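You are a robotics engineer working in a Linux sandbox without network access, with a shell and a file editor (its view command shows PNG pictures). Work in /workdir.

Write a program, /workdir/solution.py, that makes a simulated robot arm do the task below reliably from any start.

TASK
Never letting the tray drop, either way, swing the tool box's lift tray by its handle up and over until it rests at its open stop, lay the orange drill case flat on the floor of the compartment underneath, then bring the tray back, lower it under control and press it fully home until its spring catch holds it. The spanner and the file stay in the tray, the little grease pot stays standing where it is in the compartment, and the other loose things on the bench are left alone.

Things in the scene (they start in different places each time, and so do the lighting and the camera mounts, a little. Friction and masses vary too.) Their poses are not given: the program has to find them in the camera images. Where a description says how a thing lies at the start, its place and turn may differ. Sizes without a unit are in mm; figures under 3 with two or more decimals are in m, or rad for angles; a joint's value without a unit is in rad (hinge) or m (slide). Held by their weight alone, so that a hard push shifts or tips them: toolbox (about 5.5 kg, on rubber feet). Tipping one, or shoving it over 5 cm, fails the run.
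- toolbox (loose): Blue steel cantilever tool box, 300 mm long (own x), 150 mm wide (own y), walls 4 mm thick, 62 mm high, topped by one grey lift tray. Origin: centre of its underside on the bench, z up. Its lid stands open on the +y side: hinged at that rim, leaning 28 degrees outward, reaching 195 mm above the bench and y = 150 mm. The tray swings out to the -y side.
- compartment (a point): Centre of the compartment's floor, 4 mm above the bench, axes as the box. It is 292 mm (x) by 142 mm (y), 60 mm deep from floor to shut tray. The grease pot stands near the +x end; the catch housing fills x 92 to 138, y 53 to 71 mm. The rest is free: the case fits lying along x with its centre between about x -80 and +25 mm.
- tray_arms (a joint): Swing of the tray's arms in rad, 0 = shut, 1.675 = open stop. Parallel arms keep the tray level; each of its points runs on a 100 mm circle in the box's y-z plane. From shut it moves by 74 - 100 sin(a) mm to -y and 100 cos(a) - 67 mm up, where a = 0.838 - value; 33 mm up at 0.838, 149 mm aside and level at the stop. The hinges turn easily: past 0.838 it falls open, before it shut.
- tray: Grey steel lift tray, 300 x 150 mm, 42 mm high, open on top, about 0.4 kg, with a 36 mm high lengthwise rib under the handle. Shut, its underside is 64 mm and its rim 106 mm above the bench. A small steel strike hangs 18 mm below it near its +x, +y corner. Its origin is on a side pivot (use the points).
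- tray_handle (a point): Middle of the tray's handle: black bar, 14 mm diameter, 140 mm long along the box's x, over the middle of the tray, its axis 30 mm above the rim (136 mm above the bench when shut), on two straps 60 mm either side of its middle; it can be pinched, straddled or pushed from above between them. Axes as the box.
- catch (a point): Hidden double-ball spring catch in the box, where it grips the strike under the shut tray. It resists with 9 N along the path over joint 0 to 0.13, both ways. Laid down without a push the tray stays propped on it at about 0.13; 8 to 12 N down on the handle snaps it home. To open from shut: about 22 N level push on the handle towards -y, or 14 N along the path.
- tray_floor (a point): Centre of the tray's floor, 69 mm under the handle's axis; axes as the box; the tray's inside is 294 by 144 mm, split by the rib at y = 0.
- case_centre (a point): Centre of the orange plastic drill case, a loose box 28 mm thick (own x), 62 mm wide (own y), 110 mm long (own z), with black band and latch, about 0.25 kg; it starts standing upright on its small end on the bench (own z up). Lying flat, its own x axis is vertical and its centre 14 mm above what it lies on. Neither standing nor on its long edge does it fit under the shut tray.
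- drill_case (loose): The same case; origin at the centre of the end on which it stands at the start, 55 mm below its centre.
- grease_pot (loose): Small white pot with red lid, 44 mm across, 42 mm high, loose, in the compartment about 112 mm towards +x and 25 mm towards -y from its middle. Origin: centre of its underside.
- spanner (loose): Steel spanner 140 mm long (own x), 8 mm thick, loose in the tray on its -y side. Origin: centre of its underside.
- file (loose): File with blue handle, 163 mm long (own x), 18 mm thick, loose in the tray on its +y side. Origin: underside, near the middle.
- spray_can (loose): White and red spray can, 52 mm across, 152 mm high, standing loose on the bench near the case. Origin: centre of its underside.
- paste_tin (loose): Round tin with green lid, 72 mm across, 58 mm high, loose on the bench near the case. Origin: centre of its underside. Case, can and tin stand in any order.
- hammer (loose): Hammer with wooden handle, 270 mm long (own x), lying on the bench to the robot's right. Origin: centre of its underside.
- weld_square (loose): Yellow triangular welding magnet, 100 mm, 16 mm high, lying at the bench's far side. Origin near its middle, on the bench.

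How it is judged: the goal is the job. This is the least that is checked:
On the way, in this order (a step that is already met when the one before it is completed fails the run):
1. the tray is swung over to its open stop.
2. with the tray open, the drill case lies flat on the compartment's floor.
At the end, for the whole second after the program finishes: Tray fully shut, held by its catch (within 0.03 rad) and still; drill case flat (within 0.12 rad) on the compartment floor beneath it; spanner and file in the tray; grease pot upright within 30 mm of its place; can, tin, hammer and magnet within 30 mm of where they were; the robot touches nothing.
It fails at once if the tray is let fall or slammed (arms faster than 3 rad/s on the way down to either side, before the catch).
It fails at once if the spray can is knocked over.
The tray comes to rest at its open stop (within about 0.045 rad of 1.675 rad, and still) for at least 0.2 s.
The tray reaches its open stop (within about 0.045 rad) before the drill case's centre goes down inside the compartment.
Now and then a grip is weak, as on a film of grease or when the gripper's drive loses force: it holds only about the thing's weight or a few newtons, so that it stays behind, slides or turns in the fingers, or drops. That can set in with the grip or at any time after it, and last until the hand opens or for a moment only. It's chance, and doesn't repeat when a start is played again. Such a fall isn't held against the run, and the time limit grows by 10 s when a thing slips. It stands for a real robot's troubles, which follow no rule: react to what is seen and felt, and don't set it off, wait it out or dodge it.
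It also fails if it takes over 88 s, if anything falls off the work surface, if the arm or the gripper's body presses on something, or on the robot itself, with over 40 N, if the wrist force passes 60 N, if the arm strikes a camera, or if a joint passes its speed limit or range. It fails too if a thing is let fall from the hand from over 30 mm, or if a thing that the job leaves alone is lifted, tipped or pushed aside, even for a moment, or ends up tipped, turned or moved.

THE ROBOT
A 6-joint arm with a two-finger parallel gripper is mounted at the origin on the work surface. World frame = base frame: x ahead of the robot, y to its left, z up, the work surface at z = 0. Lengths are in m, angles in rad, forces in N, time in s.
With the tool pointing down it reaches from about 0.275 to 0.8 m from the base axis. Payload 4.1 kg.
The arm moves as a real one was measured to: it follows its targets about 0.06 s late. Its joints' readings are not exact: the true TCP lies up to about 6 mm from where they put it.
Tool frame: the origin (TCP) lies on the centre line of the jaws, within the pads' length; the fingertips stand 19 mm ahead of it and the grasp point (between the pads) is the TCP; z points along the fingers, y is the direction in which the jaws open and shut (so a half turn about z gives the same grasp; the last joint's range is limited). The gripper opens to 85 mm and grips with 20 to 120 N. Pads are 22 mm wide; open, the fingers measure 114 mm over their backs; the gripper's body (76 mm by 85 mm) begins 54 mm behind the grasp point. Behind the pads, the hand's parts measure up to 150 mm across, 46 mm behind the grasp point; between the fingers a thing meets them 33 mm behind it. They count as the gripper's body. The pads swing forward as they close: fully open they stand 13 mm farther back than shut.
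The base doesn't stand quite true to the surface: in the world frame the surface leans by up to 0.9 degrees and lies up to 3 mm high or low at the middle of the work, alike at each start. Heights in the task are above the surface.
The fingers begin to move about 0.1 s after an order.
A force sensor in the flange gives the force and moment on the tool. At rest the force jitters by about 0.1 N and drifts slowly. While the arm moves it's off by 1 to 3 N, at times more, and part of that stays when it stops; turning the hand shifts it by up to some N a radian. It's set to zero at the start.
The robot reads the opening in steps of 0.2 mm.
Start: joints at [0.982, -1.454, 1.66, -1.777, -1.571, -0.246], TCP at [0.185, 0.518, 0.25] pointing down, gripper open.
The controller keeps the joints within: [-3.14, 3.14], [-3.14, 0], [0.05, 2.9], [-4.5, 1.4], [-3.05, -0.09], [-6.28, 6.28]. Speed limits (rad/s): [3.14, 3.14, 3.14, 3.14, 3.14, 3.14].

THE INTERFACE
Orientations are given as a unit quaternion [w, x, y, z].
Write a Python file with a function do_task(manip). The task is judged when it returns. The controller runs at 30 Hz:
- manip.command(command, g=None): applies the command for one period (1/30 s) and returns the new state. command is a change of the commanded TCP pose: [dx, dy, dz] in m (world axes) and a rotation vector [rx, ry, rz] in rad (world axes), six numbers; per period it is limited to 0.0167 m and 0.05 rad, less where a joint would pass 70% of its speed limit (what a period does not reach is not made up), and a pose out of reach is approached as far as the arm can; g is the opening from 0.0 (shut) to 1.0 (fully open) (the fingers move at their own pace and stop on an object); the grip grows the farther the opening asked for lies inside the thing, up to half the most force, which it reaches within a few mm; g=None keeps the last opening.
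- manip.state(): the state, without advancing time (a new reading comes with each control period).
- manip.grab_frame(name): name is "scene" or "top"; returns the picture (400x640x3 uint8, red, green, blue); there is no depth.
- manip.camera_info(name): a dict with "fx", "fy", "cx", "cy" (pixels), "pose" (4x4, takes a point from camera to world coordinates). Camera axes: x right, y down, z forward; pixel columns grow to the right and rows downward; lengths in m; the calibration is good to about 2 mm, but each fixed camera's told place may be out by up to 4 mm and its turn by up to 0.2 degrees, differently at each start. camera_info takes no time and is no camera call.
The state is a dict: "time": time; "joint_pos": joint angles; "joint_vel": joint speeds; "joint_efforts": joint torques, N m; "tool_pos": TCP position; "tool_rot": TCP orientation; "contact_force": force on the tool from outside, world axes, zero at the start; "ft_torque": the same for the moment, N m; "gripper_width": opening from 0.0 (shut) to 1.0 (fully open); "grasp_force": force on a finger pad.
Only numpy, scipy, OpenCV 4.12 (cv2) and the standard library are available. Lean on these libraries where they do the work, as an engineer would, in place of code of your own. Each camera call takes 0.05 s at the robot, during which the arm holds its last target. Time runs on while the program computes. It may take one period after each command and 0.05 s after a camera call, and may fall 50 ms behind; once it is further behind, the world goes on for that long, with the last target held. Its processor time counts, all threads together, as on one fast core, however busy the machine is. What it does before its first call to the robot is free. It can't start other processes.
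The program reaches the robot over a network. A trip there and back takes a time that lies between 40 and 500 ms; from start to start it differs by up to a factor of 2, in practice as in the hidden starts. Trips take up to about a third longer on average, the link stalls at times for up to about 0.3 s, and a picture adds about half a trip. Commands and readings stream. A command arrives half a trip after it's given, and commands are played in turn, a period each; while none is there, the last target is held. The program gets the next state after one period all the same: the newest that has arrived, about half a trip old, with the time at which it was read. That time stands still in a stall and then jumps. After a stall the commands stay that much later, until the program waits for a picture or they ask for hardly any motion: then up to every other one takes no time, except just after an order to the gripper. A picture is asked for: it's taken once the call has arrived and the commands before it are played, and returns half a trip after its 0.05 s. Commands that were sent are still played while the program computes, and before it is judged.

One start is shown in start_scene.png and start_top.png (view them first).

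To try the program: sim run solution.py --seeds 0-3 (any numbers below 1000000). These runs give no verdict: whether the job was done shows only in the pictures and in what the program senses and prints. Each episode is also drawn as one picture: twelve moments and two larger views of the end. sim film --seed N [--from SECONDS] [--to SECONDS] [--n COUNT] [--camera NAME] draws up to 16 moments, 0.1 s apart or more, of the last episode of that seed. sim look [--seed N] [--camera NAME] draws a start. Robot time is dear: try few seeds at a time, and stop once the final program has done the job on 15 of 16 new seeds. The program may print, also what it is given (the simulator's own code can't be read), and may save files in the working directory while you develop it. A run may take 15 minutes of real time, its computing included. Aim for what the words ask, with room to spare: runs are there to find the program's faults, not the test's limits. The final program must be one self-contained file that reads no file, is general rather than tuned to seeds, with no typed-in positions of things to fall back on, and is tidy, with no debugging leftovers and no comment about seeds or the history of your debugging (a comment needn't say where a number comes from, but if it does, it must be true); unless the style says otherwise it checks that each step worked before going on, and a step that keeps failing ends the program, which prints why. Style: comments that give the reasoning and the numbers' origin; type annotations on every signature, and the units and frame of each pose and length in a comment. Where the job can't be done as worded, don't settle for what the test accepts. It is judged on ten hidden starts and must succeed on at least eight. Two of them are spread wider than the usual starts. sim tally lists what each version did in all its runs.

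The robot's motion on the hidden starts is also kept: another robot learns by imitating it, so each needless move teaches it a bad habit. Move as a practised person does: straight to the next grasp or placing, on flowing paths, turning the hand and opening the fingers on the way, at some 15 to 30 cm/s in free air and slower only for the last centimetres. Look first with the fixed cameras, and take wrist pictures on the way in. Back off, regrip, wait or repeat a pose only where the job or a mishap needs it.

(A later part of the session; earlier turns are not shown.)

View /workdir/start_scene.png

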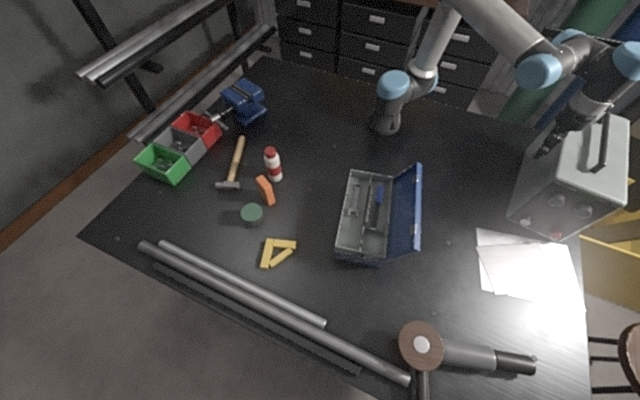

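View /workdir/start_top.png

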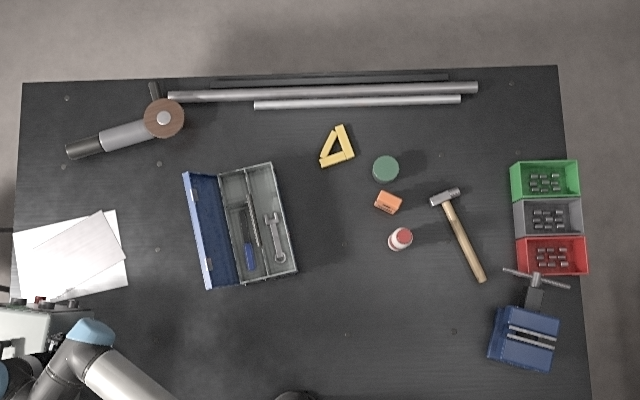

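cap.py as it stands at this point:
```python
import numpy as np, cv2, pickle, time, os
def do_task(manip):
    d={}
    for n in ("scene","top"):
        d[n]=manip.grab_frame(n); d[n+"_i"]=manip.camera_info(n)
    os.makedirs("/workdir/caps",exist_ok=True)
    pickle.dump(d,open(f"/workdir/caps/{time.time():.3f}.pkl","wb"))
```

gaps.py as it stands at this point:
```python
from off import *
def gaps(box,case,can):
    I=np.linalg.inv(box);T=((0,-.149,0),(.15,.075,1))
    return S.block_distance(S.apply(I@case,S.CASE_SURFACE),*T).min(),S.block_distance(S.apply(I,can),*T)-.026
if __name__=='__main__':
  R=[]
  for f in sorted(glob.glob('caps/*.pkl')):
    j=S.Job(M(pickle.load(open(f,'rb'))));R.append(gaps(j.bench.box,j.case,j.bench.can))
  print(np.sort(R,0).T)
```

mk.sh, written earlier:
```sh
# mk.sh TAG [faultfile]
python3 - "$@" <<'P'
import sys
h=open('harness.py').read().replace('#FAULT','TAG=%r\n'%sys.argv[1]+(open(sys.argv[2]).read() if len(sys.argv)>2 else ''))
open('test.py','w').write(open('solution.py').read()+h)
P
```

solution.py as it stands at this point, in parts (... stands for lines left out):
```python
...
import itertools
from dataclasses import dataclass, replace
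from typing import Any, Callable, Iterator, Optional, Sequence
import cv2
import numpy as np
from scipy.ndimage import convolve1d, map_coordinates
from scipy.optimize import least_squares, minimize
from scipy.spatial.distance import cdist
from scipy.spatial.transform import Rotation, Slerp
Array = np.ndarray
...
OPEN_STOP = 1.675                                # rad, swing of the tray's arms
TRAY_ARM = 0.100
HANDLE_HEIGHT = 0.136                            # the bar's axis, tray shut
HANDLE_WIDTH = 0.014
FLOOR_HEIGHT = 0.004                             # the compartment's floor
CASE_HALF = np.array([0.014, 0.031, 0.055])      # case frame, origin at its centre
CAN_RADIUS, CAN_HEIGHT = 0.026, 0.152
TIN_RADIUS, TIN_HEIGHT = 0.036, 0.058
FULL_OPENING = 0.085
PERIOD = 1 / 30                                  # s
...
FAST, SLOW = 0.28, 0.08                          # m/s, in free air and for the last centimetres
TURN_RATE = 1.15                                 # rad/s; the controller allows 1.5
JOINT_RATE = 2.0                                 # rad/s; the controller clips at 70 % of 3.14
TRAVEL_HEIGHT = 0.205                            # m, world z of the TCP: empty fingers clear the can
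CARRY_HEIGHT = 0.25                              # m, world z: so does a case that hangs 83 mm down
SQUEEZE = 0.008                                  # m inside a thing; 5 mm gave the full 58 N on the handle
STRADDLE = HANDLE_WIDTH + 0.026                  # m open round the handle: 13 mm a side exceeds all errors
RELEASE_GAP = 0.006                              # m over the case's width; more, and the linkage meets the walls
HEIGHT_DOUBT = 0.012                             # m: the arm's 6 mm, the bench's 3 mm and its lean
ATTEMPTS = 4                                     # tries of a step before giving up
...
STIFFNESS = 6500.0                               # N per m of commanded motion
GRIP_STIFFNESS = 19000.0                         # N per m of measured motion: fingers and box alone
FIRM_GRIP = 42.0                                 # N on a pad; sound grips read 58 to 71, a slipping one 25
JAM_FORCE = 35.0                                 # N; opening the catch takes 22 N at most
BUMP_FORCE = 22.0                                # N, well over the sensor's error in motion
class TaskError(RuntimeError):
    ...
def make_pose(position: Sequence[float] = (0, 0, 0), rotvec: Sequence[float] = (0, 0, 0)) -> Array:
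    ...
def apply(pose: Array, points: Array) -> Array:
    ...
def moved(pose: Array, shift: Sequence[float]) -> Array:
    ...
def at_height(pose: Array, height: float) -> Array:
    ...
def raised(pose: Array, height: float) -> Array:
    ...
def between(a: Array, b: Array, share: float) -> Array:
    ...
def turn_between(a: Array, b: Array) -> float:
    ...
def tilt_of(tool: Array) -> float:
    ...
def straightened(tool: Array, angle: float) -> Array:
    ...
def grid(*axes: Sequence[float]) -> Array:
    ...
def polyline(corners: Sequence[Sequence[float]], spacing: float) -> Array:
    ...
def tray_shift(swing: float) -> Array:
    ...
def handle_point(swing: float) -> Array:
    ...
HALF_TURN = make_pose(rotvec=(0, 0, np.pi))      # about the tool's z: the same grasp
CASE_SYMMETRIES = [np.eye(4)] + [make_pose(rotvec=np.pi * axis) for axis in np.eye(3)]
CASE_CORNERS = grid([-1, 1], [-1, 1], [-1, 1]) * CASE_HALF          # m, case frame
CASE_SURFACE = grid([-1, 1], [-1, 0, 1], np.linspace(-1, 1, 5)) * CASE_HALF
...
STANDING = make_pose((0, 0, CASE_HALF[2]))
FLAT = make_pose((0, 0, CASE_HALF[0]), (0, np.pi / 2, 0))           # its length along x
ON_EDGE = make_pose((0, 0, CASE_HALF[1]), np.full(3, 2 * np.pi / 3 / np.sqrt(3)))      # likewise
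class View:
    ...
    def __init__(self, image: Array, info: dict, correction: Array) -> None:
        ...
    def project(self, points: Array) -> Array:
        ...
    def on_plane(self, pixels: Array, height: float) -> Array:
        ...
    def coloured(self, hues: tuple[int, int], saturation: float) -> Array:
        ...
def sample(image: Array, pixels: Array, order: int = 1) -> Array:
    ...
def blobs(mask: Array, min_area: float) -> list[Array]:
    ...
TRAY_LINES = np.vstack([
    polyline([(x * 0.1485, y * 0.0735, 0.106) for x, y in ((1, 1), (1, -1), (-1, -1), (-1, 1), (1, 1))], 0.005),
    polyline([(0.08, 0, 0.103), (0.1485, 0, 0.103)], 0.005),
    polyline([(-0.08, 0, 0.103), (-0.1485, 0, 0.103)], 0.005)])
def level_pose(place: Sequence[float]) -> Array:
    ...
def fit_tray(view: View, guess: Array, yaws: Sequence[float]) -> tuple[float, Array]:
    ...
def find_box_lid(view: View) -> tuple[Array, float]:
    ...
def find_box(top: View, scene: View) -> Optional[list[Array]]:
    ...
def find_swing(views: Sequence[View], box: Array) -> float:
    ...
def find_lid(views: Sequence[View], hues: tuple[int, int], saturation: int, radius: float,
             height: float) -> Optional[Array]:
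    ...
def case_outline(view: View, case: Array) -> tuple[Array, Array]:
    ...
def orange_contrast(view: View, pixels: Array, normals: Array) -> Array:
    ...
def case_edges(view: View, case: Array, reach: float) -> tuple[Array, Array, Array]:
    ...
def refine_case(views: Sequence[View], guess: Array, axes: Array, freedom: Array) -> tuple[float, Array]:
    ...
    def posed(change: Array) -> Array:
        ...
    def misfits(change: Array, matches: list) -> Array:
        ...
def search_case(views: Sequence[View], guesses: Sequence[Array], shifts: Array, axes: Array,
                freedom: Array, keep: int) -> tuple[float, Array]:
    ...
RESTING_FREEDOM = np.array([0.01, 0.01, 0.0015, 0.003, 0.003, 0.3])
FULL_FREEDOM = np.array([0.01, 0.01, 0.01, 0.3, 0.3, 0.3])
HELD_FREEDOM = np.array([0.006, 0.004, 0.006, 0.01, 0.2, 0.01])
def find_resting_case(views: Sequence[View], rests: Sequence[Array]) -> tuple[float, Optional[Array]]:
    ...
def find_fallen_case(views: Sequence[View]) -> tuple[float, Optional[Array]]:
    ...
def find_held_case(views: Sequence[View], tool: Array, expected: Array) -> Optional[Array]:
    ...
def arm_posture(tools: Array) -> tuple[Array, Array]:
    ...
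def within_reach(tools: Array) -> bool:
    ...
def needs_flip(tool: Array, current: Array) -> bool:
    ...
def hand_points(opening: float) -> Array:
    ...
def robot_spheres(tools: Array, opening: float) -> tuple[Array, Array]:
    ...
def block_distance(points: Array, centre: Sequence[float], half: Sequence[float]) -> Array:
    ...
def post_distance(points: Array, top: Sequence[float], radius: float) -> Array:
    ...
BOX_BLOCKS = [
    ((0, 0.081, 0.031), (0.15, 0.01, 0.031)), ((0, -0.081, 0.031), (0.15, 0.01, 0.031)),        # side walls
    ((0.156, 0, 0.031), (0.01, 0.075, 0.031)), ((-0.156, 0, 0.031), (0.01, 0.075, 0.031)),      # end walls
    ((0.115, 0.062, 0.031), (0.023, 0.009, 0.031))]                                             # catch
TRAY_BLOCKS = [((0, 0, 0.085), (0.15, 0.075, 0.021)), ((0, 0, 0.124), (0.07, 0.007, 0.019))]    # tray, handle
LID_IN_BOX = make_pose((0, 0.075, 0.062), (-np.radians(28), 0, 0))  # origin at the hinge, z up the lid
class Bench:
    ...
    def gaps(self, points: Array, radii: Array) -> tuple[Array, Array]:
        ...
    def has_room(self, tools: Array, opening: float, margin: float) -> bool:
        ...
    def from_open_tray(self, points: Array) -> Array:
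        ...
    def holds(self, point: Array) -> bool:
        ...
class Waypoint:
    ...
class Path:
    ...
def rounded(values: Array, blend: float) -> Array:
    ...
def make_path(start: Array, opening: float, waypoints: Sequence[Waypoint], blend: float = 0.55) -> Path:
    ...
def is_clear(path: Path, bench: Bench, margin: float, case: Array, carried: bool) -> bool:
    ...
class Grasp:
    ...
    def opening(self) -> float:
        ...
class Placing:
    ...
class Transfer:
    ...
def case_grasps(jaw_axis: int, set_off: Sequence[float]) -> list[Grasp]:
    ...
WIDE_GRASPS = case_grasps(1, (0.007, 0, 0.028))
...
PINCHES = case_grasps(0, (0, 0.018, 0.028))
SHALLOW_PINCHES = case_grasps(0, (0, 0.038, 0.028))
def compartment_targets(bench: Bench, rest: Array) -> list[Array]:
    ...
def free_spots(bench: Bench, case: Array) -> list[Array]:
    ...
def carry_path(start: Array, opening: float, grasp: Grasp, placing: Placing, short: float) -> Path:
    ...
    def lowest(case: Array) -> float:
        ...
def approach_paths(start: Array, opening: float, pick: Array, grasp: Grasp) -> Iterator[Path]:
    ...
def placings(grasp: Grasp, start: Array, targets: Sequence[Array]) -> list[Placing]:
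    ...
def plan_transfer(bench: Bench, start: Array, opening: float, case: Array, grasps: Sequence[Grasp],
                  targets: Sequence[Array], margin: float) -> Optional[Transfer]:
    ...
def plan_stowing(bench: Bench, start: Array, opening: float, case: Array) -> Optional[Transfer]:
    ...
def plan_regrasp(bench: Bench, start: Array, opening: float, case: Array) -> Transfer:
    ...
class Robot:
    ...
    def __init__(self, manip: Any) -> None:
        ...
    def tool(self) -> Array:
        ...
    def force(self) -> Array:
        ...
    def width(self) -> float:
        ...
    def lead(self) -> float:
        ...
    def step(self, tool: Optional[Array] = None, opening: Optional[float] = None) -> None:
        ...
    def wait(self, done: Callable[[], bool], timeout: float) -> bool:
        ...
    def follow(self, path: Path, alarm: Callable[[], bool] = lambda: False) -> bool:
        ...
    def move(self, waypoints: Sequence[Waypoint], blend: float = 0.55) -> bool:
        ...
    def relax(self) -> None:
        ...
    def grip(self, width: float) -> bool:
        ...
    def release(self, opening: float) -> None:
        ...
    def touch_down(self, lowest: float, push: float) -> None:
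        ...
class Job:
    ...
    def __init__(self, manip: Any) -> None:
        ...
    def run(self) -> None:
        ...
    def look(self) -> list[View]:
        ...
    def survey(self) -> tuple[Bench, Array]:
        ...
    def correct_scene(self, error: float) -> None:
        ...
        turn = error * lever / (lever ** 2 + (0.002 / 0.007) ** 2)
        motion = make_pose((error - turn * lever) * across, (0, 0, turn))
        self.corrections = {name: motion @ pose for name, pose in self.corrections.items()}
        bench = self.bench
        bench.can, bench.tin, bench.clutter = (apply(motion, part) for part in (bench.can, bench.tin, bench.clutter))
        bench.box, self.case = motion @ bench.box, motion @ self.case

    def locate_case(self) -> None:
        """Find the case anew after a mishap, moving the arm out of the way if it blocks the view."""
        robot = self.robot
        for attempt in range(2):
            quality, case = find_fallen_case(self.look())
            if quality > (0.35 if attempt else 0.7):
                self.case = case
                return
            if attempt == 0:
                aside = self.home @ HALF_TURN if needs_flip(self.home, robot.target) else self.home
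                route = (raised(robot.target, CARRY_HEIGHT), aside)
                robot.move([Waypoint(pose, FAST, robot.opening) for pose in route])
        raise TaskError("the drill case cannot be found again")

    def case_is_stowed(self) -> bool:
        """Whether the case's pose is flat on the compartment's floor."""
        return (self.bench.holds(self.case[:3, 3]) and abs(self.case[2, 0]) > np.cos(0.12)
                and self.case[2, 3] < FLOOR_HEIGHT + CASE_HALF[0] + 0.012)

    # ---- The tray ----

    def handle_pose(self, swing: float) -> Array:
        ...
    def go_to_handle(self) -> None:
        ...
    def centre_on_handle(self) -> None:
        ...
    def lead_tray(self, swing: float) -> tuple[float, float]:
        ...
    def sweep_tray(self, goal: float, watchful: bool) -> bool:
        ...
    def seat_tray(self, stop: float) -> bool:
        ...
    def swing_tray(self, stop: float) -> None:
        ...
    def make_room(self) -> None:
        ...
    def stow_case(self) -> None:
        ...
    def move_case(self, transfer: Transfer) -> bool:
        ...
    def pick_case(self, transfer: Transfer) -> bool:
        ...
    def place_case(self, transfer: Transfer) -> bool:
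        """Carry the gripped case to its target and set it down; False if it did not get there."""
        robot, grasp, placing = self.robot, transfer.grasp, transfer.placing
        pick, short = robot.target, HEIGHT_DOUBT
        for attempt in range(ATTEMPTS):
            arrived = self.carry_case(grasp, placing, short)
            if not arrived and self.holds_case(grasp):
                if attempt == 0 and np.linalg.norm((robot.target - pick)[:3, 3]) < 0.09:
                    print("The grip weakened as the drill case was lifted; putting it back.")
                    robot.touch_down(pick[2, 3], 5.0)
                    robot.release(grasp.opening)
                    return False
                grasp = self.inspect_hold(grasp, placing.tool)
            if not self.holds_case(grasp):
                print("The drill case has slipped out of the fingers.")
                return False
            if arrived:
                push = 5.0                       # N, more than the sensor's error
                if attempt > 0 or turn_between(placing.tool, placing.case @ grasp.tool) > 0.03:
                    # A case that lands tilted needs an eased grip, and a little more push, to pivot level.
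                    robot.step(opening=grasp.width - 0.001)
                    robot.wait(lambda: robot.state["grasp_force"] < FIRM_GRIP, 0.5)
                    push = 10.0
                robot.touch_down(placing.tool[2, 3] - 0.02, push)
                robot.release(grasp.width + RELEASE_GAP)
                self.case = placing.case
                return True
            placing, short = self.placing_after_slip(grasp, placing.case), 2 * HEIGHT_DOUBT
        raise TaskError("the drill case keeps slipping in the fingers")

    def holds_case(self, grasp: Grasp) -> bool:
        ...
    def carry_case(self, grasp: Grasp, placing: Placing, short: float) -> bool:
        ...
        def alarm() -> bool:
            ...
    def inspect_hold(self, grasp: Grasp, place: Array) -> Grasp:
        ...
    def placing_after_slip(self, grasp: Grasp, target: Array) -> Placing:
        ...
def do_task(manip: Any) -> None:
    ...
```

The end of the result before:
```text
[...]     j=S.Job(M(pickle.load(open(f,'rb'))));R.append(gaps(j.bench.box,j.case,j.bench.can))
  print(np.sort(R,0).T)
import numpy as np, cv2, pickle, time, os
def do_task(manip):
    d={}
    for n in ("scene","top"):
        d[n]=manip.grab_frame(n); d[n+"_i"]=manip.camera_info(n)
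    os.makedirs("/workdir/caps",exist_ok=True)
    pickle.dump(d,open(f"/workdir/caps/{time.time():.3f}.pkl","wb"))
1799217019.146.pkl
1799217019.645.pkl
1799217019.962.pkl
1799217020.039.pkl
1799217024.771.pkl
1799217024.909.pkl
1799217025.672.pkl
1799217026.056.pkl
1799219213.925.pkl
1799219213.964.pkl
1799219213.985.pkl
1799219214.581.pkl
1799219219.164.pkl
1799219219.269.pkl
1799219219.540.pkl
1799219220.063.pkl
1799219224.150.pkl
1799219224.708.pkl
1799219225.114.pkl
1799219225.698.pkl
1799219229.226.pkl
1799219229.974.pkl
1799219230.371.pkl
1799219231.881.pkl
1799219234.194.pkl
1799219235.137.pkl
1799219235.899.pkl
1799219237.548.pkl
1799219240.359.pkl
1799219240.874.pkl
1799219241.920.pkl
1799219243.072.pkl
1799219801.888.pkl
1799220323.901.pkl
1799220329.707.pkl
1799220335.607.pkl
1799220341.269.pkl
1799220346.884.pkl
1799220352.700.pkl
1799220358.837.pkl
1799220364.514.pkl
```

```bash
cd /workdir && sim run cap.py --seeds 502; sim look --seed 502 --camera top; cat off.py; python3 - <<'E'
from gaps import *
for f in sorted(glob.glob('caps/*.pkl'))[-10:]:
    j=S.Job(M(pickle.load(open(f,'rb'))));I=np.linalg.inv(j.bench.box)
    print(f,np.round(gaps(j.bench.box,j.case,j.bench.can),4),'can',S.apply(I,j.bench.can).round(3),'tin',S.apply(I,j.bench.tin).round(3),'case',S.apply(I,j.case[:3,3]).round(3),'box',j.bench.box[:2,3].round(3),np.arctan2(j.bench.box[1,0],j.bench.box[0,0]).round(2))
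E
```

View /workdir/pics/film_75_506.png

```text
seed 502: ran (1.76 s)
  peaks (forces smoothed over 0.04 s; joint_speed as a share of its limit): {'wrist_N': 0.02, 'joint_speed': 0.0}
1 run
picture: /workdir/pics/look_152.png
import pickle,glob,time,numpy as np,solution as S
np.set_printoptions(precision=3,suppress=True,linewidth=200)
class M:
    def __init__(s,d):s.d=d
    def state(s):return dict(tool_pos=np.array([.185,.518,.25]),tool_rot=np.array([0,.81734,.57615,0]),contact_force=np.zeros(3))
    def grab_frame(s,n):return s.d[n]
    def camera_info(s,n):return s.d[n+'_i']
if __name__=='__main__':
  for f in sorted(glob.glob('caps/*.pkl')):
    t=time.time();j=S.Job(M(pickle.load(open(f,'rb'))));t1=time.time()
    q=S.find_resting_case(j.look(),[S.STANDING])[0]
    j.robot.target=j.handle_pose(S.OPEN_STOP);t2=time.time()
    tr=S.choose_transfer(j.bench,j.robot.target,.04,j.case);t3=time.time()
    pick=j.case@tr.grasp.tool;pl=np.linalg.inv(j.bench.box)@tr.placing.tool
    print(j.case[:3,3],'yaw %.2f q %.2f'%(np.arctan2(j.case[1,0],j.case[0,0]),q),'can',j.bench.can[:2],'tin',j.bench.tin[:2],'pick',pick[:3,2],'place',pl[:3,3],pl[:3,2],len(tr.approach.tools),'t %.2f %.2f'%(t1-t,t3-t2))
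  print(S.arm_posture(S.Robot(M(0)).target[None])[0])
caps/1799219801.888.pkl [-0.059  0.022] can [ 0.136 -0.272  0.152] tin [ 0.058 -0.331  0.058] case [ 0.049 -0.195  0.057] box [0.536 0.022] -0.16
caps/1799220323.901.pkl [0.395 0.24 ] can [-0.16  -0.49   0.152] tin [ 0.056 -0.536  0.058] case [-0.121 -0.652  0.054] box [0.506 0.276] 0.14
caps/1799220329.707.pkl [0.179 0.265] can [ 0.115 -0.515  0.152] tin [-0.034 -0.462  0.058] case [ 0.047 -0.437  0.057] box [0.482 0.165] -0.03
caps/1799220335.607.pkl [0.198 0.409] can [ 0.089 -0.659  0.152] tin [-0.069 -0.564  0.058] case [ 0.112 -0.454  0.056] box [0.478 0.301] 0.03
caps/1799220341.269.pkl [0.256 0.301] can [ 0.182 -0.549  0.152] tin [ 0.054 -0.461  0.058] case [ 0.277 -0.484  0.056] box [0.45  0.223] -0.17
caps/1799220346.884.pkl [0.248 0.227] can [-0.17  -0.476  0.152] tin [ 0.027 -0.509  0.058] case [-0.106 -0.505  0.055] box [0.496 0.252] 0.2
caps/1799220352.700.pkl [ 0.102 -0.017] can [ 0.126 -0.233  0.152] tin [-0.05  -0.263  0.058] case [-0.052 -0.36   0.057] box [ 0.546 -0.013] -0.01
caps/1799220358.837.pkl [ 0.122 -0.004] can [ 0.149 -0.246  0.152] tin [-0.039 -0.269  0.058] case [ 0.031 -0.38   0.057] box [0.553 0.021] -0.29
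caps/1799220364.514.pkl [-0.046  0.004] can [-0.129 -0.254  0.152] tin [-0.101 -0.365  0.058] case [-0.034 -0.212  0.056] box [0.6   0.035] 0.08
caps/1799221034.330.pkl [ 0.029 -0.027] can [ 0.149 -0.208  0.152] tin [-0.017 -0.297  0.058] case [ 0.136 -0.284  0.056] box [0.53  0.011] -0.02
```

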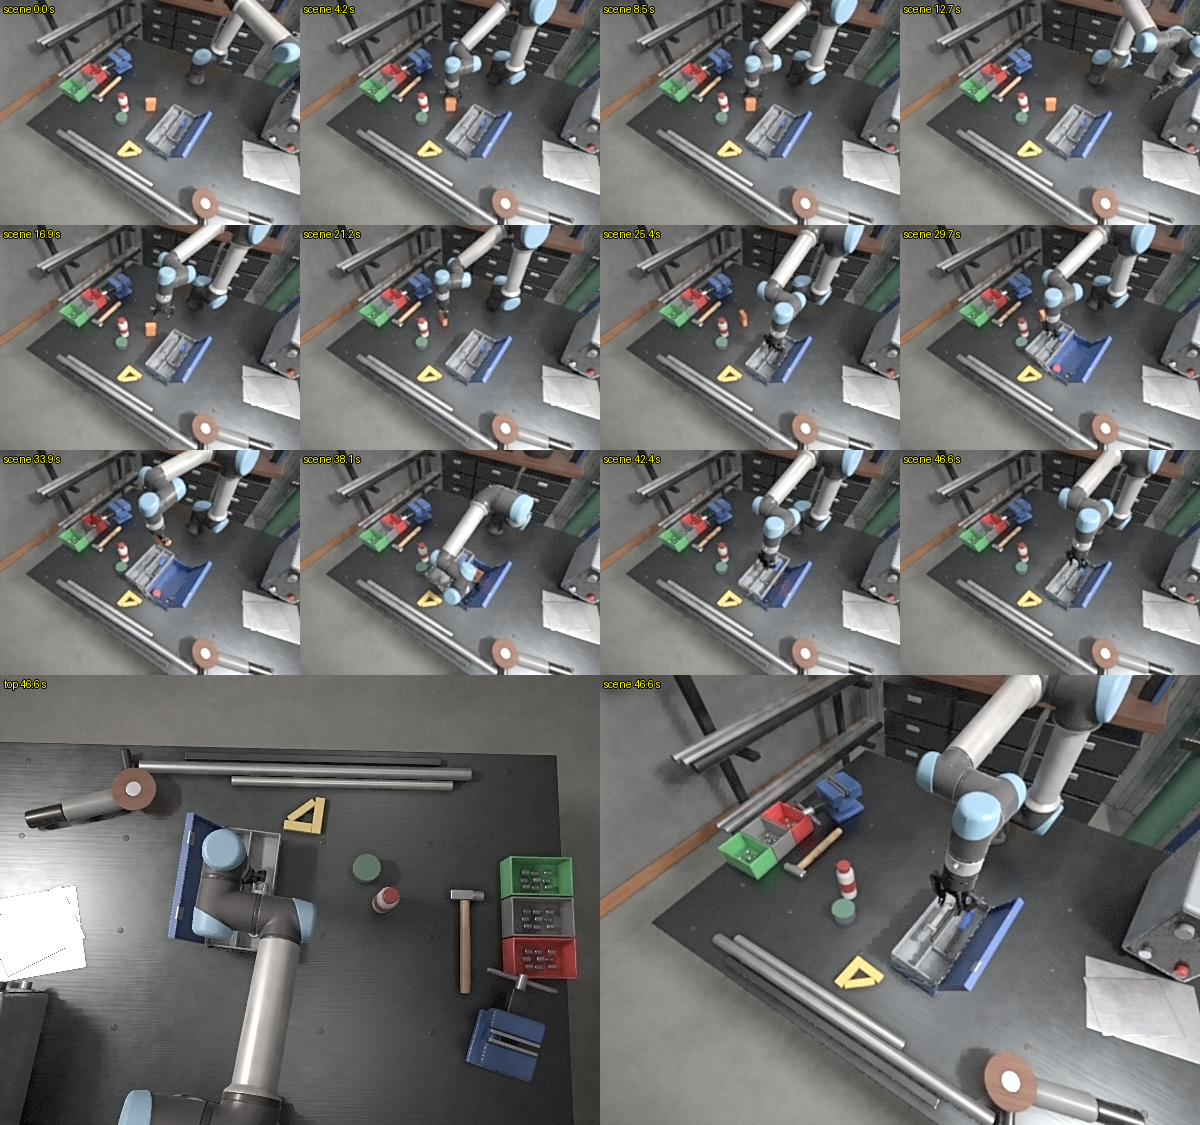

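View /workdir/pics/film_75_504.png

View /workdir/pics/look_152.png

```bash
cd /workdir && cat mk.sh; ls *.py logs; cat lg.py; cat harness*.py 2>/dev/null; sim film --seed 506 --from 4 --to 10 --n 16
```

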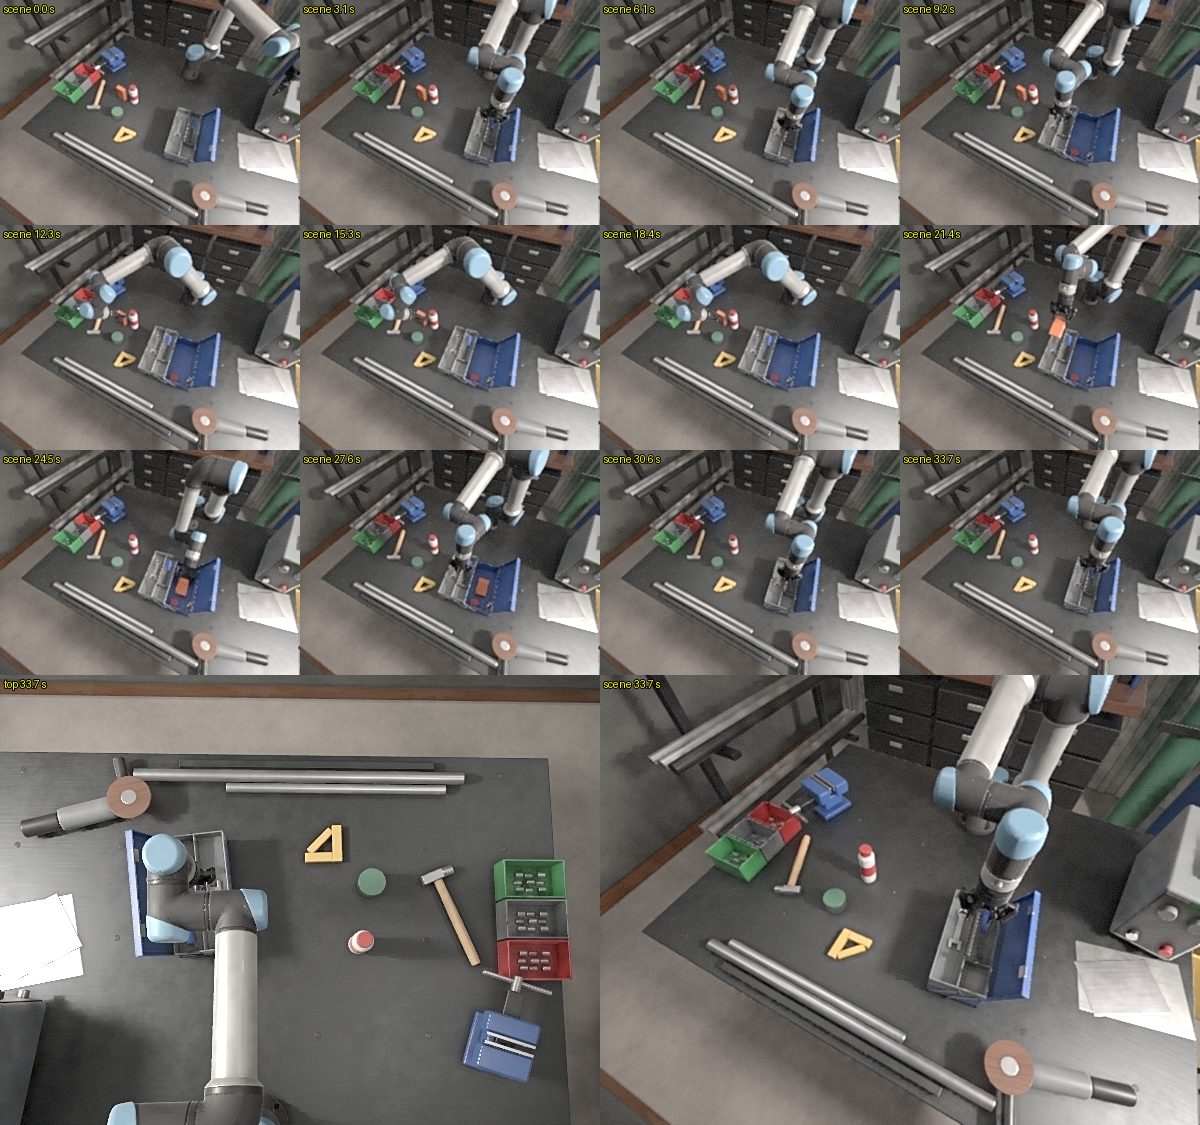

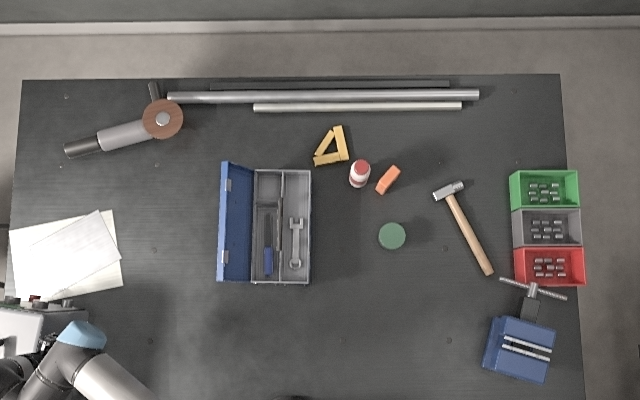

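```text
# mk.sh TAG [faultfile]
python3 - "$@" <<'P'
import sys
h=open('harness.py').read().replace('#FAULT','TAG=%r\n'%sys.argv[1]+(open(sys.argv[2]).read() if len(sys.argv)>2 else ''))
open('test.py','w').write(open('solution.py').read()+h)
P
cap.py
chain.py
dbg.py
dbg2.py
ed.py
exp.py
f1.py
f2.py
f3.py
f4.py
f5.py
gaps.py
harness.py
ims.py
k.py
lg.py
lk.py
mont.py
off.py
p1.py
p2.py
p3.py
p4.py
solution.py
stress.py
sweep.py
test.py
vis.py
z2.py

logs:
a_137.pkl
a_953.pkl
b_416.pkl
b_656.pkl
b_743.pkl
b_764.pkl
c_673.pkl
c_686.pkl
d_034.pkl
d_380.pkl
e_652.pkl
g_277.pkl
h_969.pkl
i_594.pkl
i_716.pkl
i_890.pkl
import pickle,sys,numpy as np
np.set_printoptions(linewidth=200,precision=1,suppress=True,floatmode='fixed')
d=pickle.load(open(sys.argv[1],'rb'));t0,t1,k=float(sys.argv[2]),float(sys.argv[3]),int(sys.argv[4]);B=d['box'];R=B[:3,:3]
for s,T,g,ph,tare in [l for l in d['log'] if t0<=l[0]['time']<=t1][::k]:
    print('%.2f'%s['time'],ph[:8],(T[:3,3]-B[:3,3])@R*1e3,(s['tool_pos']-B[:3,3])@R*1e3,'F',s['contact_force']@R,(s['contact_force']-tare)@R,'g %.1f w %.1f f %.1f'%(g*85,s['gripper_width']*85,s['grasp_force']))

import pickle as _pk, os as _os
_real=do_task
class _P:
    def __init__(s,m):s.m=m;s.log=[];s.ims=[];s.ev=[];s.job=None;s.phase=[];s.g=1.;s.n=0;s.used=False;s.over=None
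    def state(s):return s.m.state()
    def camera_info(s,n):return s.m.camera_info(n)
    def grab_frame(s,n):
        im=s.m.grab_frame(n);r=s.job.robot
        s.ims.append(dict(n=n,im=im,info=s.m.camera_info(n),shift=s.job.corrections[n].copy(),t=s.m.state()['time'],tool=r.target.copy(),phase=list(s.phase)));return im
    def command(s,c,g=None):
        if g is not None:s.g=g
        o=_fault(s)
        if o is not None:g=o
        elif s.over is not None:g=s.g
        s.over=o
        st=s.m.command(c,g);s.log.append((dict(st),s.job.robot.target.copy(),s.g,s.phase[-1] if s.phase else '',s.job.robot.tare.copy()));return st
def _fault(s):return None
#FAULT
def do_task(m):
    np.set_printoptions(precision=4,suppress=True,linewidth=200)
    p=_P(m)
    def wrap(cls,n):
        f=getattr(cls,n);f=getattr(f,'orig',f)
        def g(self,*a,**k):
            if cls is Job:p.job=self
            p.phase.append(n);t0=m.state()['time'];i0=len(p.log)
            try:r=f(self,*a,**k)
            finally:p.phase.pop()
            L=p.log[i0:];fm=max([np.linalg.norm(l[0]['contact_force']-l[4]) for l in L],default=0);x=''
            if n=='correct_scene':x=a[0]*1e3
            if n=='seat_tray':x=(round(self.bench.swing,3),self.handle_offset*1e3)
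            if n=='touch_down':x='dz %.1f'%((self.state['tool_pos'][2]-a[0]-.02)*1e3)
            if n=='pick_case':x=((self.case@a[0].grasp.tool)[:3,2],a[0].placing.tool[:3,2],self.robot.width)
            if n in('carry_case','sweep_tray'):x='grip min %.0f'%min([l[0]['grasp_force'] for l in L],default=0)
            if n=='survey':x=(r[0].box[:2,3],r[1][:3,3])
            if n=='locate_case':x=self.case[:3].ravel()
            print('  %5.1f-%5.1f %s %s F%.0f'%(t0,m.state()['time'],n,r if isinstance(r,(bool,np.bool_)) else '',fm),x);return r
        g.orig=f;setattr(cls,n,g)
    for n in 'survey correct_scene locate_case go_to_handle centre_on_handle sweep_tray seat_tray pick_case carry_case inspect_hold place_case'.split():wrap(Job,n)
    wrap(Robot,'touch_down')
    def wf(n,show):
        f=globals()[n];f=getattr(f,'orig',f)
        def g(*a,**k):
            r=f(*a,**k);s=show(a,r)
            if s:print('        ',n,s)
            return r
        g.orig=f;globals()[n]=g
    wf('find_held_case',lambda a,r:'unmoved' if r is None else str((r-a[2])[:3,3]@a[1][:3,:3]*1e3))
    wf('find_swing',lambda a,r:'%.2f'%r)
    wf('find_fallen_case',lambda a,r:'q %.2f'%r[0])
    wf('refine_case',lambda a,r:'q %.2f'%r[0]+str((r[1]-a[1])[:3,3]*1e3) if not p.phase else '')
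    try:_real(p)
    finally:
        _os.makedirs('/workdir/logs',exist_ok=True);b=p.job.bench
        fn='/workdir/logs/%s_%03d.pkl'%(TAG,round(p.ims[0]['info']['pose'][0,3]*1e5)%1000);print(fn)
        _pk.dump(dict(log=p.log,ims=p.ims,box=b.box,can=b.can,tin=b.tin,case=p.job.case),open(fn,'wb'))
picture: /workdir/pics/part_1_506.png
```

```bash
cd /workdir && cp solution.py sol_v13.py && cat ed.py; for f in f1 f3 f4 f5; do echo == $f; cat $f.py; done; python3 - <<'E'
import pickle,glob,numpy as np,solution as S
for f in sorted(glob.glob('logs/*.pkl')):
    d=pickle.load(open(f,'rb'));L=d['log']
    for i in range(1,len(L)):
        if L[i][3]=='touch_down' and L[i-1][3]=='carry_case':
            j=i-1
            while L[j-1][3]=='carry_case':j-=1
            dd=np.linalg.norm((L[i][1]-L[j][1])[:3,3])
            if dd<.09:
                k=i
                while L[k][3]=='touch_down':k+=1
                print(f,L[j][0]['time'],L[i][0]['time'],L[k][0]['time'],(L[i][1]-L[j][1])[:3,3],S.turn_between(L[i][1],L[j][1]),(L[k][1]-L[j][1])[:3,3])
E
```

```text
def rep(*pairs,f='solution.py'):
    s=open(f).read()
    for a,b in zip(pairs[::2],pairs[1::2]):
        assert s.count(a)==1,(s.count(a),a)
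        s=s.replace(a,b)
    open(f,'w').write(s)
def sec(a,b,new):
    s=open('solution.py').read();i=s.index(a);j=s.index(b,i);open('solution.py','w').write(s[:i]+new+s[j:])
== f1
def _fault(s):
    # eased grip for 0.5 s late in the carry so that the case turns in the fingers
    r=s.job.robot
    if not s.used and s.phase[-1:]==['carry_case'] and s.job.bench.holds(r.target[:3,3]):s.used=True;s.n=15
    if s.n>0:s.n-=1;return (0.0617 if r.state['grasp_force']>6 else r.width-.0001)/.085
== f3
def _fault(s):
    # handle: fingers give way early in the opening and late in the closing; case: weak from the lift until opened
    r=s.job.robot;ph=s.phase[-1:];d=s.__dict__
    if s.g>.3 and d.get('h') or s.g>.75 and d.get('c'):d['h']=d['c']=0
    if ph==['sweep_tray'] and 'a' not in d and s.job.swing>.03:d['a']=1;d['h']=1;s.n=0
    if ph==['sweep_tray'] and d.get('b') and 'e' not in d and s.job.swing<.5:d['e']=1;d['h']=1;s.n=0
    if ph==['carry_case'] and 'b' not in d and r.target[2,3]>.086:d['b']=1;d['c']=1
    if d.get('h'):s.n+=1;return min(.014+s.n*.0012,.038)/.085
    if d.get('c'):return .0612/.085
== f4
def _fault(s):
    r=s.job.robot;ph=s.phase[-1:];d=s.__dict__
    if s.g>.75 and d.get('c'):d['c']=0
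    if ph==['carry_case'] and 'b' not in d and r.target[2,3]>.2:d['b']=1;d['c']=1
    if d.get('c'):return min(.0615,s.g*.085+.0075)/.085
== f5
_pt=plan_transfer;_n=[0]
def plan_transfer(*a):
    _n[0]+=1
    return None if _n[0]<=2 else _pt(*a)
logs/g_277.pkl 22.7417 25.9417 26.9167 [-0.01925128  0.00542109 -0.05      ] 1.5707963267948961 [-0.01924614  0.00539551 -0.05830264]
logs/h_969.pkl 10.8167 12.5167 13.8417 [-0.06000814  0.06000801  0.01062591] 0.06680659688053926 [-0.06016205  0.06007712  0.00059375]
logs/i_594.pkl 20.275 20.6583 22.575 [5.55111512e-17 0.00000000e+00 1.87778234e-02] 0.013049915111099717 [-6.97117047e-06 -9.87125249e-05 -2.60375298e-04]
```

```bash
cd /workdir && python3 - <<'E'
from ed import *
rep('''        pick, short = robot.target, HEIGHT_DOUBT
        for attempt in range(ATTEMPTS):
            arrived = self.carry_case(grasp, placing, short)
            if not arrived and self.holds_case(grasp):
                if attempt == 0 and np.linalg.norm((robot.target - pick)[:3, 3]) < 0.09:
                    print("The grip weakened as the drill case was lifted; putting it back.")
                    robot.touch_down(pick[2, 3], 5.0)
                    robot.release(grasp.opening)
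                    return False
                grasp = self.inspect_hold(grasp, placing.tool)
''','''        pick, slipped = robot.target, False
        for _ in range(ATTEMPTS + 1):
            arrived = self.carry_case(grasp, placing, HEIGHT_DOUBT * (2 if slipped else 1))
            if not arrived and self.holds_case(grasp):
                if not slipped and np.linalg.norm((robot.target - pick)[:3, 3]) < 0.09:
                    if self.renew_grip(grasp, pick):
                        continue
                    return False
                grasp = self.inspect_hold(grasp, placing.tool)
''','if attempt > 0 or turn_between(placing.tool','if slipped or turn_between(placing.tool',
'''            placing, short = self.placing_after_slip(grasp, placing.case), 2 * HEIGHT_DOUBT
        raise TaskError("the drill case keeps slipping in the fingers")
''','''            placing, slipped = self.placing_after_slip(grasp, placing.case), True
        raise TaskError("the drill case keeps slipping in the fingers")

    def renew_grip(self, grasp: Grasp, pick: Array) -> bool:
        """Put the just-lifted case back and grip it afresh at tool pose `pick`; False, fingers open, if it moved."""
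        robot = self.robot
        print("The grip weakened as the drill case was lifted; putting it back for a fresh grip.")
        robot.touch_down(pick[2, 3], 5.0)
        robot.release(grasp.opening)
        quality, seen = refine_case(self.look(), self.case, np.eye(3), RESTING_FREEDOM)
        # The hand hides much of the outline, so a quarter of it has to do.
        if quality > 0.25 and np.linalg.norm((seen - self.case)[:3, 3]) < 0.006:
            if robot.move([Waypoint(pick, SLOW, grasp.opening)], blend=0.13) and robot.grip(grasp.width):
                return True
            robot.release(grasp.opening)
        return False
''')
E
cat > f6.py <<'E'
def _fault(s):
    # weak from the first lift until the hand opens
    r=s.job.robot;ph=s.phase[-1:];d=s.__dict__
    if d.get('c') and s.g*.085>d['w']+.008:d['c']=0
    if ph==['carry_case'] and 'z' not in d:d['z']=r.target[2,3]
    if ph==['carry_case'] and 'b' not in d and r.target[2,3]>d['z']+.001:d['b']=1;d['c']=1;d['w']=r.width
    if d.get('c'):return (d['w']+.0003)/.085 if r.state['grasp_force']>15 else (r.width-.0003)/.085
E
sed -i "s/inspect_hold place_case'/inspect_hold place_case renew_grip'/; s/if not p.phase else '')/if not p.phase or p.phase[-1]=='renew_grip' else '')/" harness.py
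sh mk.sh j f6.py; sim run test.py --seeds 504,506,13
```

```text
seed 504: ran (39.04 s, 0.95 s of it while the program computed)
  peaks (forces smoothed over 0.04 s; joint_speed as a share of its limit): {'wrist_N': 20.98, 'joint_speed': 0.59}
  printed:
        0.0-  0.6 survey  F0 (array([0.5778, 0.1532]), array([ 0.4731, -0.3437,  0.056 ]))
        0.6-  3.7 go_to_handle  F3 
        4.9-  4.9 correct_scene  F0 2.077558030979348
        3.7-  5.1 centre_on_handle  F10 
        5.5-  7.6 sweep_tray True F16 grip min 58
        7.6-  8.1 seat_tray True F10 (np.float64(1.682), array([ 1.1755, -0.0308, -0.37  ]))
        8.5- 11.6 pick_case True F19 (array([-0.6998,  0.1024, -0.707 ]), array([ 0.7011,  0.092 , -0.7071]), 0.060838700234192036)
       11.6- 12.1 carry_case False F5 grip min 36
    The grip weakened as the drill case was lifted; putting it back for a fresh grip.
       12.1- 19.1 touch_down  F13 dz -18.6
             refine_case q 0.57[ 6.4966 -1.0168 -6.228 ]
       12.1- 20.0 renew_grip False F21 
       11.6- 20.0 place_case False F21 
             find_fallen_case q 0.77
       21.1- 22.3 locate_case  F0 [ 0.9917  0.1286 -0.0002  0.4821 -0.1286  0.9917  0.     -0.3412  0.0002  0.      1.      0.0567]
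    The drill case is not yet flat in the compartment; grasping it again.
       22.3- 24.2 pick_case True F20 (array([-0.7011,  0.0909, -0.7072]), array([ 0.7011,  0.092 , -0.7071]), 0.060838700234192036)
       24.2- 28.4 carry_case True F7 grip min 65
       28.4- 30.2 touch_down  F8 dz -2.2
       24.2- 30.5 place_case True F19 
       30.5- 32.9 go_to_handle  F3 
             refine_case q 0.86[2.9669 0.9203 2.5411]
       33.5- 35.6 sweep_tray True F10 grip min 58
       35.6- 35.9 seat_tray True F17 (np.float64(-0.022), array([0.1689, 0.1181, 0.5047]))
             find_swing 0.00
    Done: the drill case lies flat under the shut tray.
    /workdir/logs/j_694.pkl
seed 506: ran (41.07 s, 0.29 s of it while the program computed)
  peaks (forces smoothed over 0.04 s; joint_speed as a share of its limit): {'wrist_N': 27.1, 'joint_speed': 0.57}
  printed:
        0.0-  0.5 survey  F0 (array([0.5723, 0.0545]), array([ 0.4654, -0.1482,  0.0579]))
        0.6-  4.7 pick_case True F8 (array([ 0.009 ,  0.0016, -1.    ]), array([ 0., -0., -1.]), 0.061163173302107736)
        4.7-  5.3 carry_case False F6 grip min 23
    The grip weakened as the drill case was lifted; putting it back for a fresh grip.
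        5.3- 10.6 touch_down  F13 dz -19.9
             refine_case q 0.41[-2.0304 -0.8667  0.232 ]
        5.3- 11.9 renew_grip True F29 
       11.9- 14.3 carry_case True F7 grip min 65
       14.3- 15.5 touch_down  F14 dz 2.8
        4.7- 15.8 place_case True F29 
       15.8- 18.4 go_to_handle  F2 
       20.0- 20.0 correct_scene  F0 0.8473601640893191
       18.4- 20.2 centre_on_handle  F6 
       20.4- 22.5 sweep_tray True F18 grip min 58
       22.5- 23.0 seat_tray True F9 (np.float64(1.682), array([ 1.2945,  0.0773, -0.4916]))
       23.6- 26.2 pick_case True F3 (array([ 0.4267, -0.2606, -0.866 ]), array([-0.7942,  0.0843, -0.6018]), 0.06100093676814988)
       26.2- 29.8 carry_case True F8 grip min 67
       30.3- 32.2 touch_down  F12 dz 7.2
       26.2- 32.7 place_case True F12 
       32.7- 35.1 go_to_handle  F2 
             refine_case q 0.88[ 0.4761 -0.4209  7.2347]
       35.7- 37.8 sweep_tray True F9 grip min 58
       37.8- 38.1 seat_tray True F17 (np.float64(-0.02), array([0.2369, 0.1303, 0.3514]))
             find_swing 0.00
    Done: the drill case lies flat under the shut tray.
    /workdir/logs/j_081.pkl
seed 13: ran (40.92 s, 0.77 s of it while the program computed)
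  peaks (forces smoothed over 0.04 s; joint_speed as a share of its limit): {'wrist_N': 23.68, 'joint_speed': 0.56}
  printed:
        0.0-  0.5 survey  F0 (array([0.5607, 0.1211]), array([ 0.6088, -0.2763,  0.0559]))
        0.5-  3.6 go_to_handle  F3 
        4.4-  4.4 correct_scene  F0 1.340997251168809
        3.6-  4.6 centre_on_handle  F8 
        4.8-  6.9 sweep_tray True F17 grip min 58
        6.9-  7.3 seat_tray True F9 (np.float64(1.683), array([ 1.3259, -0.0126, -0.4611]))
        7.8- 10.4 pick_case True F8 (array([ 0.6972,  0.1186, -0.707 ]), array([-0.6999,  0.1007, -0.7071]), 0.0606764637002342)
       10.4- 10.9 carry_case False F6 grip min 39
    The grip weakened as the drill case was lifted; putting it back for a fresh grip.
       10.9- 15.4 touch_down  F10 dz -18.9
             refine_case q 0.61[-2.6135  1.2951  5.4631]
       10.9- 16.2 renew_grip False F16 
       10.4- 16.2 place_case False F16 
             find_fallen_case q 0.55
             find_fallen_case q 0.88
       17.3- 22.7 locate_case  F6 [ 0.9891 -0.1472 -0.0002  0.6043  0.1472  0.9891  0.0001 -0.2754  0.0002 -0.0002  1.      0.0568]
    The drill case is not yet flat in the compartment; grasping it again.
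       22.7- 27.4 pick_case True F5 (array([ 0.6996,  0.104 , -0.707 ]), array([-0.6999,  0.1007, -0.7071]), 0.0606764637002342)
       27.4- 31.3 carry_case True F5 grip min 67
       31.3- 32.4 touch_down  F12 dz 2.3
       27.4- 32.7 place_case True F24 
       32.7- 35.0 go_to_handle  F3 
             refine_case q 0.78[-1.8812  0.4382  6.0593]
       35.5- 37.5 sweep_tray True F11 grip min 58
       37.5- 38.0 seat_tray True F21 (np.float64(-0.023), array([0.1925, 0.0262, 0.5779]))
             find_swing 0.00
    Done: the drill case lies flat under the shut tray.
    /workdir/logs/j_443.pkl
seed 13 drawn, picture: /workdir/pics/film_79_13.png
seed 504 drawn, picture: /workdir/pics/film_79_504.png
seed 506 drawn, picture: /workdir/pics/film_79_506.png
3 run
```

```bash
cd /workdir && python3 - <<'E'
from ed import *
rep('np.linalg.norm((seen - self.case)[:3, 3]) < 0.006','np.linalg.norm((seen - self.case)[:2, 3]) < 0.006')
sec('    def locate_case(self)','    def case_is_stowed','''    def locate_case(self) -> None:
        """Find the case anew after a mishap, moving the arm aside only as far as it blocks the view."""
        robot = self.robot
        home = self.home @ HALF_TURN if needs_flip(self.home, robot.target) else self.home
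        halfway = between(raised(robot.target, CARRY_HEIGHT), home, 0.5)
        halfway[:2, 3] *= 0.5 / np.linalg.norm(halfway[:2, 3])       # 0.5 m out, round the robot's base
        for aside, due in ((None, 0.7), (halfway, 0.7), (home, 0.35)):
            if aside is not None:
                route = (raised(robot.target, CARRY_HEIGHT), aside)
                robot.move([Waypoint(pose, FAST, robot.opening) for pose in route])
            quality, case = find_fallen_case(self.look())
            if quality > due:
                self.case = case
                return
        raise TaskError("the drill case cannot be found again")

''')
E
awk 'length>120' solution.py
cat f6.py > f7.py; cat >> f7.py <<'E'
_ffc=find_fallen_case;_k=[0]
def find_fallen_case(v):
    _k[0]+=1;q,c=_ffc(v);print('   true q',q);return (min(q,.5) if _k[0]==1 else q),c
def _no(self,g,p):
    self.robot.touch_down(p[2,3],5.);self.robot.release(g.opening);return False
Job.renew_grip=_no
E
sh mk.sh k f7.py; sim run test.py --seeds 14
```

```text
seed 14: ran (36.9 s, 0.34 s of it while the program computed)
  peaks (forces smoothed over 0.04 s; joint_speed as a share of its limit): {'wrist_N': 21.62, 'joint_speed': 0.61}
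  printed:
        0.0-  0.6 survey  F0 (array([0.5714, 0.0208]), array([ 0.3963, -0.2126,  0.0568]))
        0.7-  4.1 go_to_handle  F5 
        5.1-  5.1 correct_scene  F0 -0.42119591316140187
        4.1-  5.3 centre_on_handle  F2 
        5.3-  7.4 sweep_tray True F17 grip min 58
        7.4-  7.7 seat_tray True F7 (np.float64(1.683), array([ 0.8399,  0.2829, -0.3769]))
        8.2- 10.9 pick_case True F7 (array([ 0.3808, -0.0443, -0.9236]), array([-0.7799, -0.1718, -0.6018]), 0.060838700234192036)
       10.9- 13.1 carry_case False F5 grip min 36
             find_held_case unmoved
       13.1- 15.6 inspect_hold  F2 
       15.6- 16.9 carry_case True F2 grip min 36
       17.0- 19.5 touch_down  F15 dz 3.5
       10.9- 20.7 place_case True F22 
       20.7- 22.9 pick_case True F6 (array([ 0.6906,  0.1521, -0.7071]), array([-0.6906, -0.1521, -0.7071]), 0.06100093676814988)
       22.9- 26.1 carry_case True F4 grip min 67
       26.1- 27.9 touch_down  F16 dz -3.9
       22.9- 28.2 place_case True F29 
       28.2- 30.5 go_to_handle  F5 
             refine_case q 0.82[0.1423 0.4538 4.2072]
       31.2- 33.3 sweep_tray True F10 grip min 58
       33.3- 33.8 seat_tray True F16 (np.float64(-0.022), array([-0.0791,  0.3574,  0.4264]))
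             find_swing 0.00
    Done: the drill case lies flat under the shut tray.
    /workdir/logs/k_984.pkl
seed 14 drawn, picture: /workdir/pics/film_80_14.png
1 run
```

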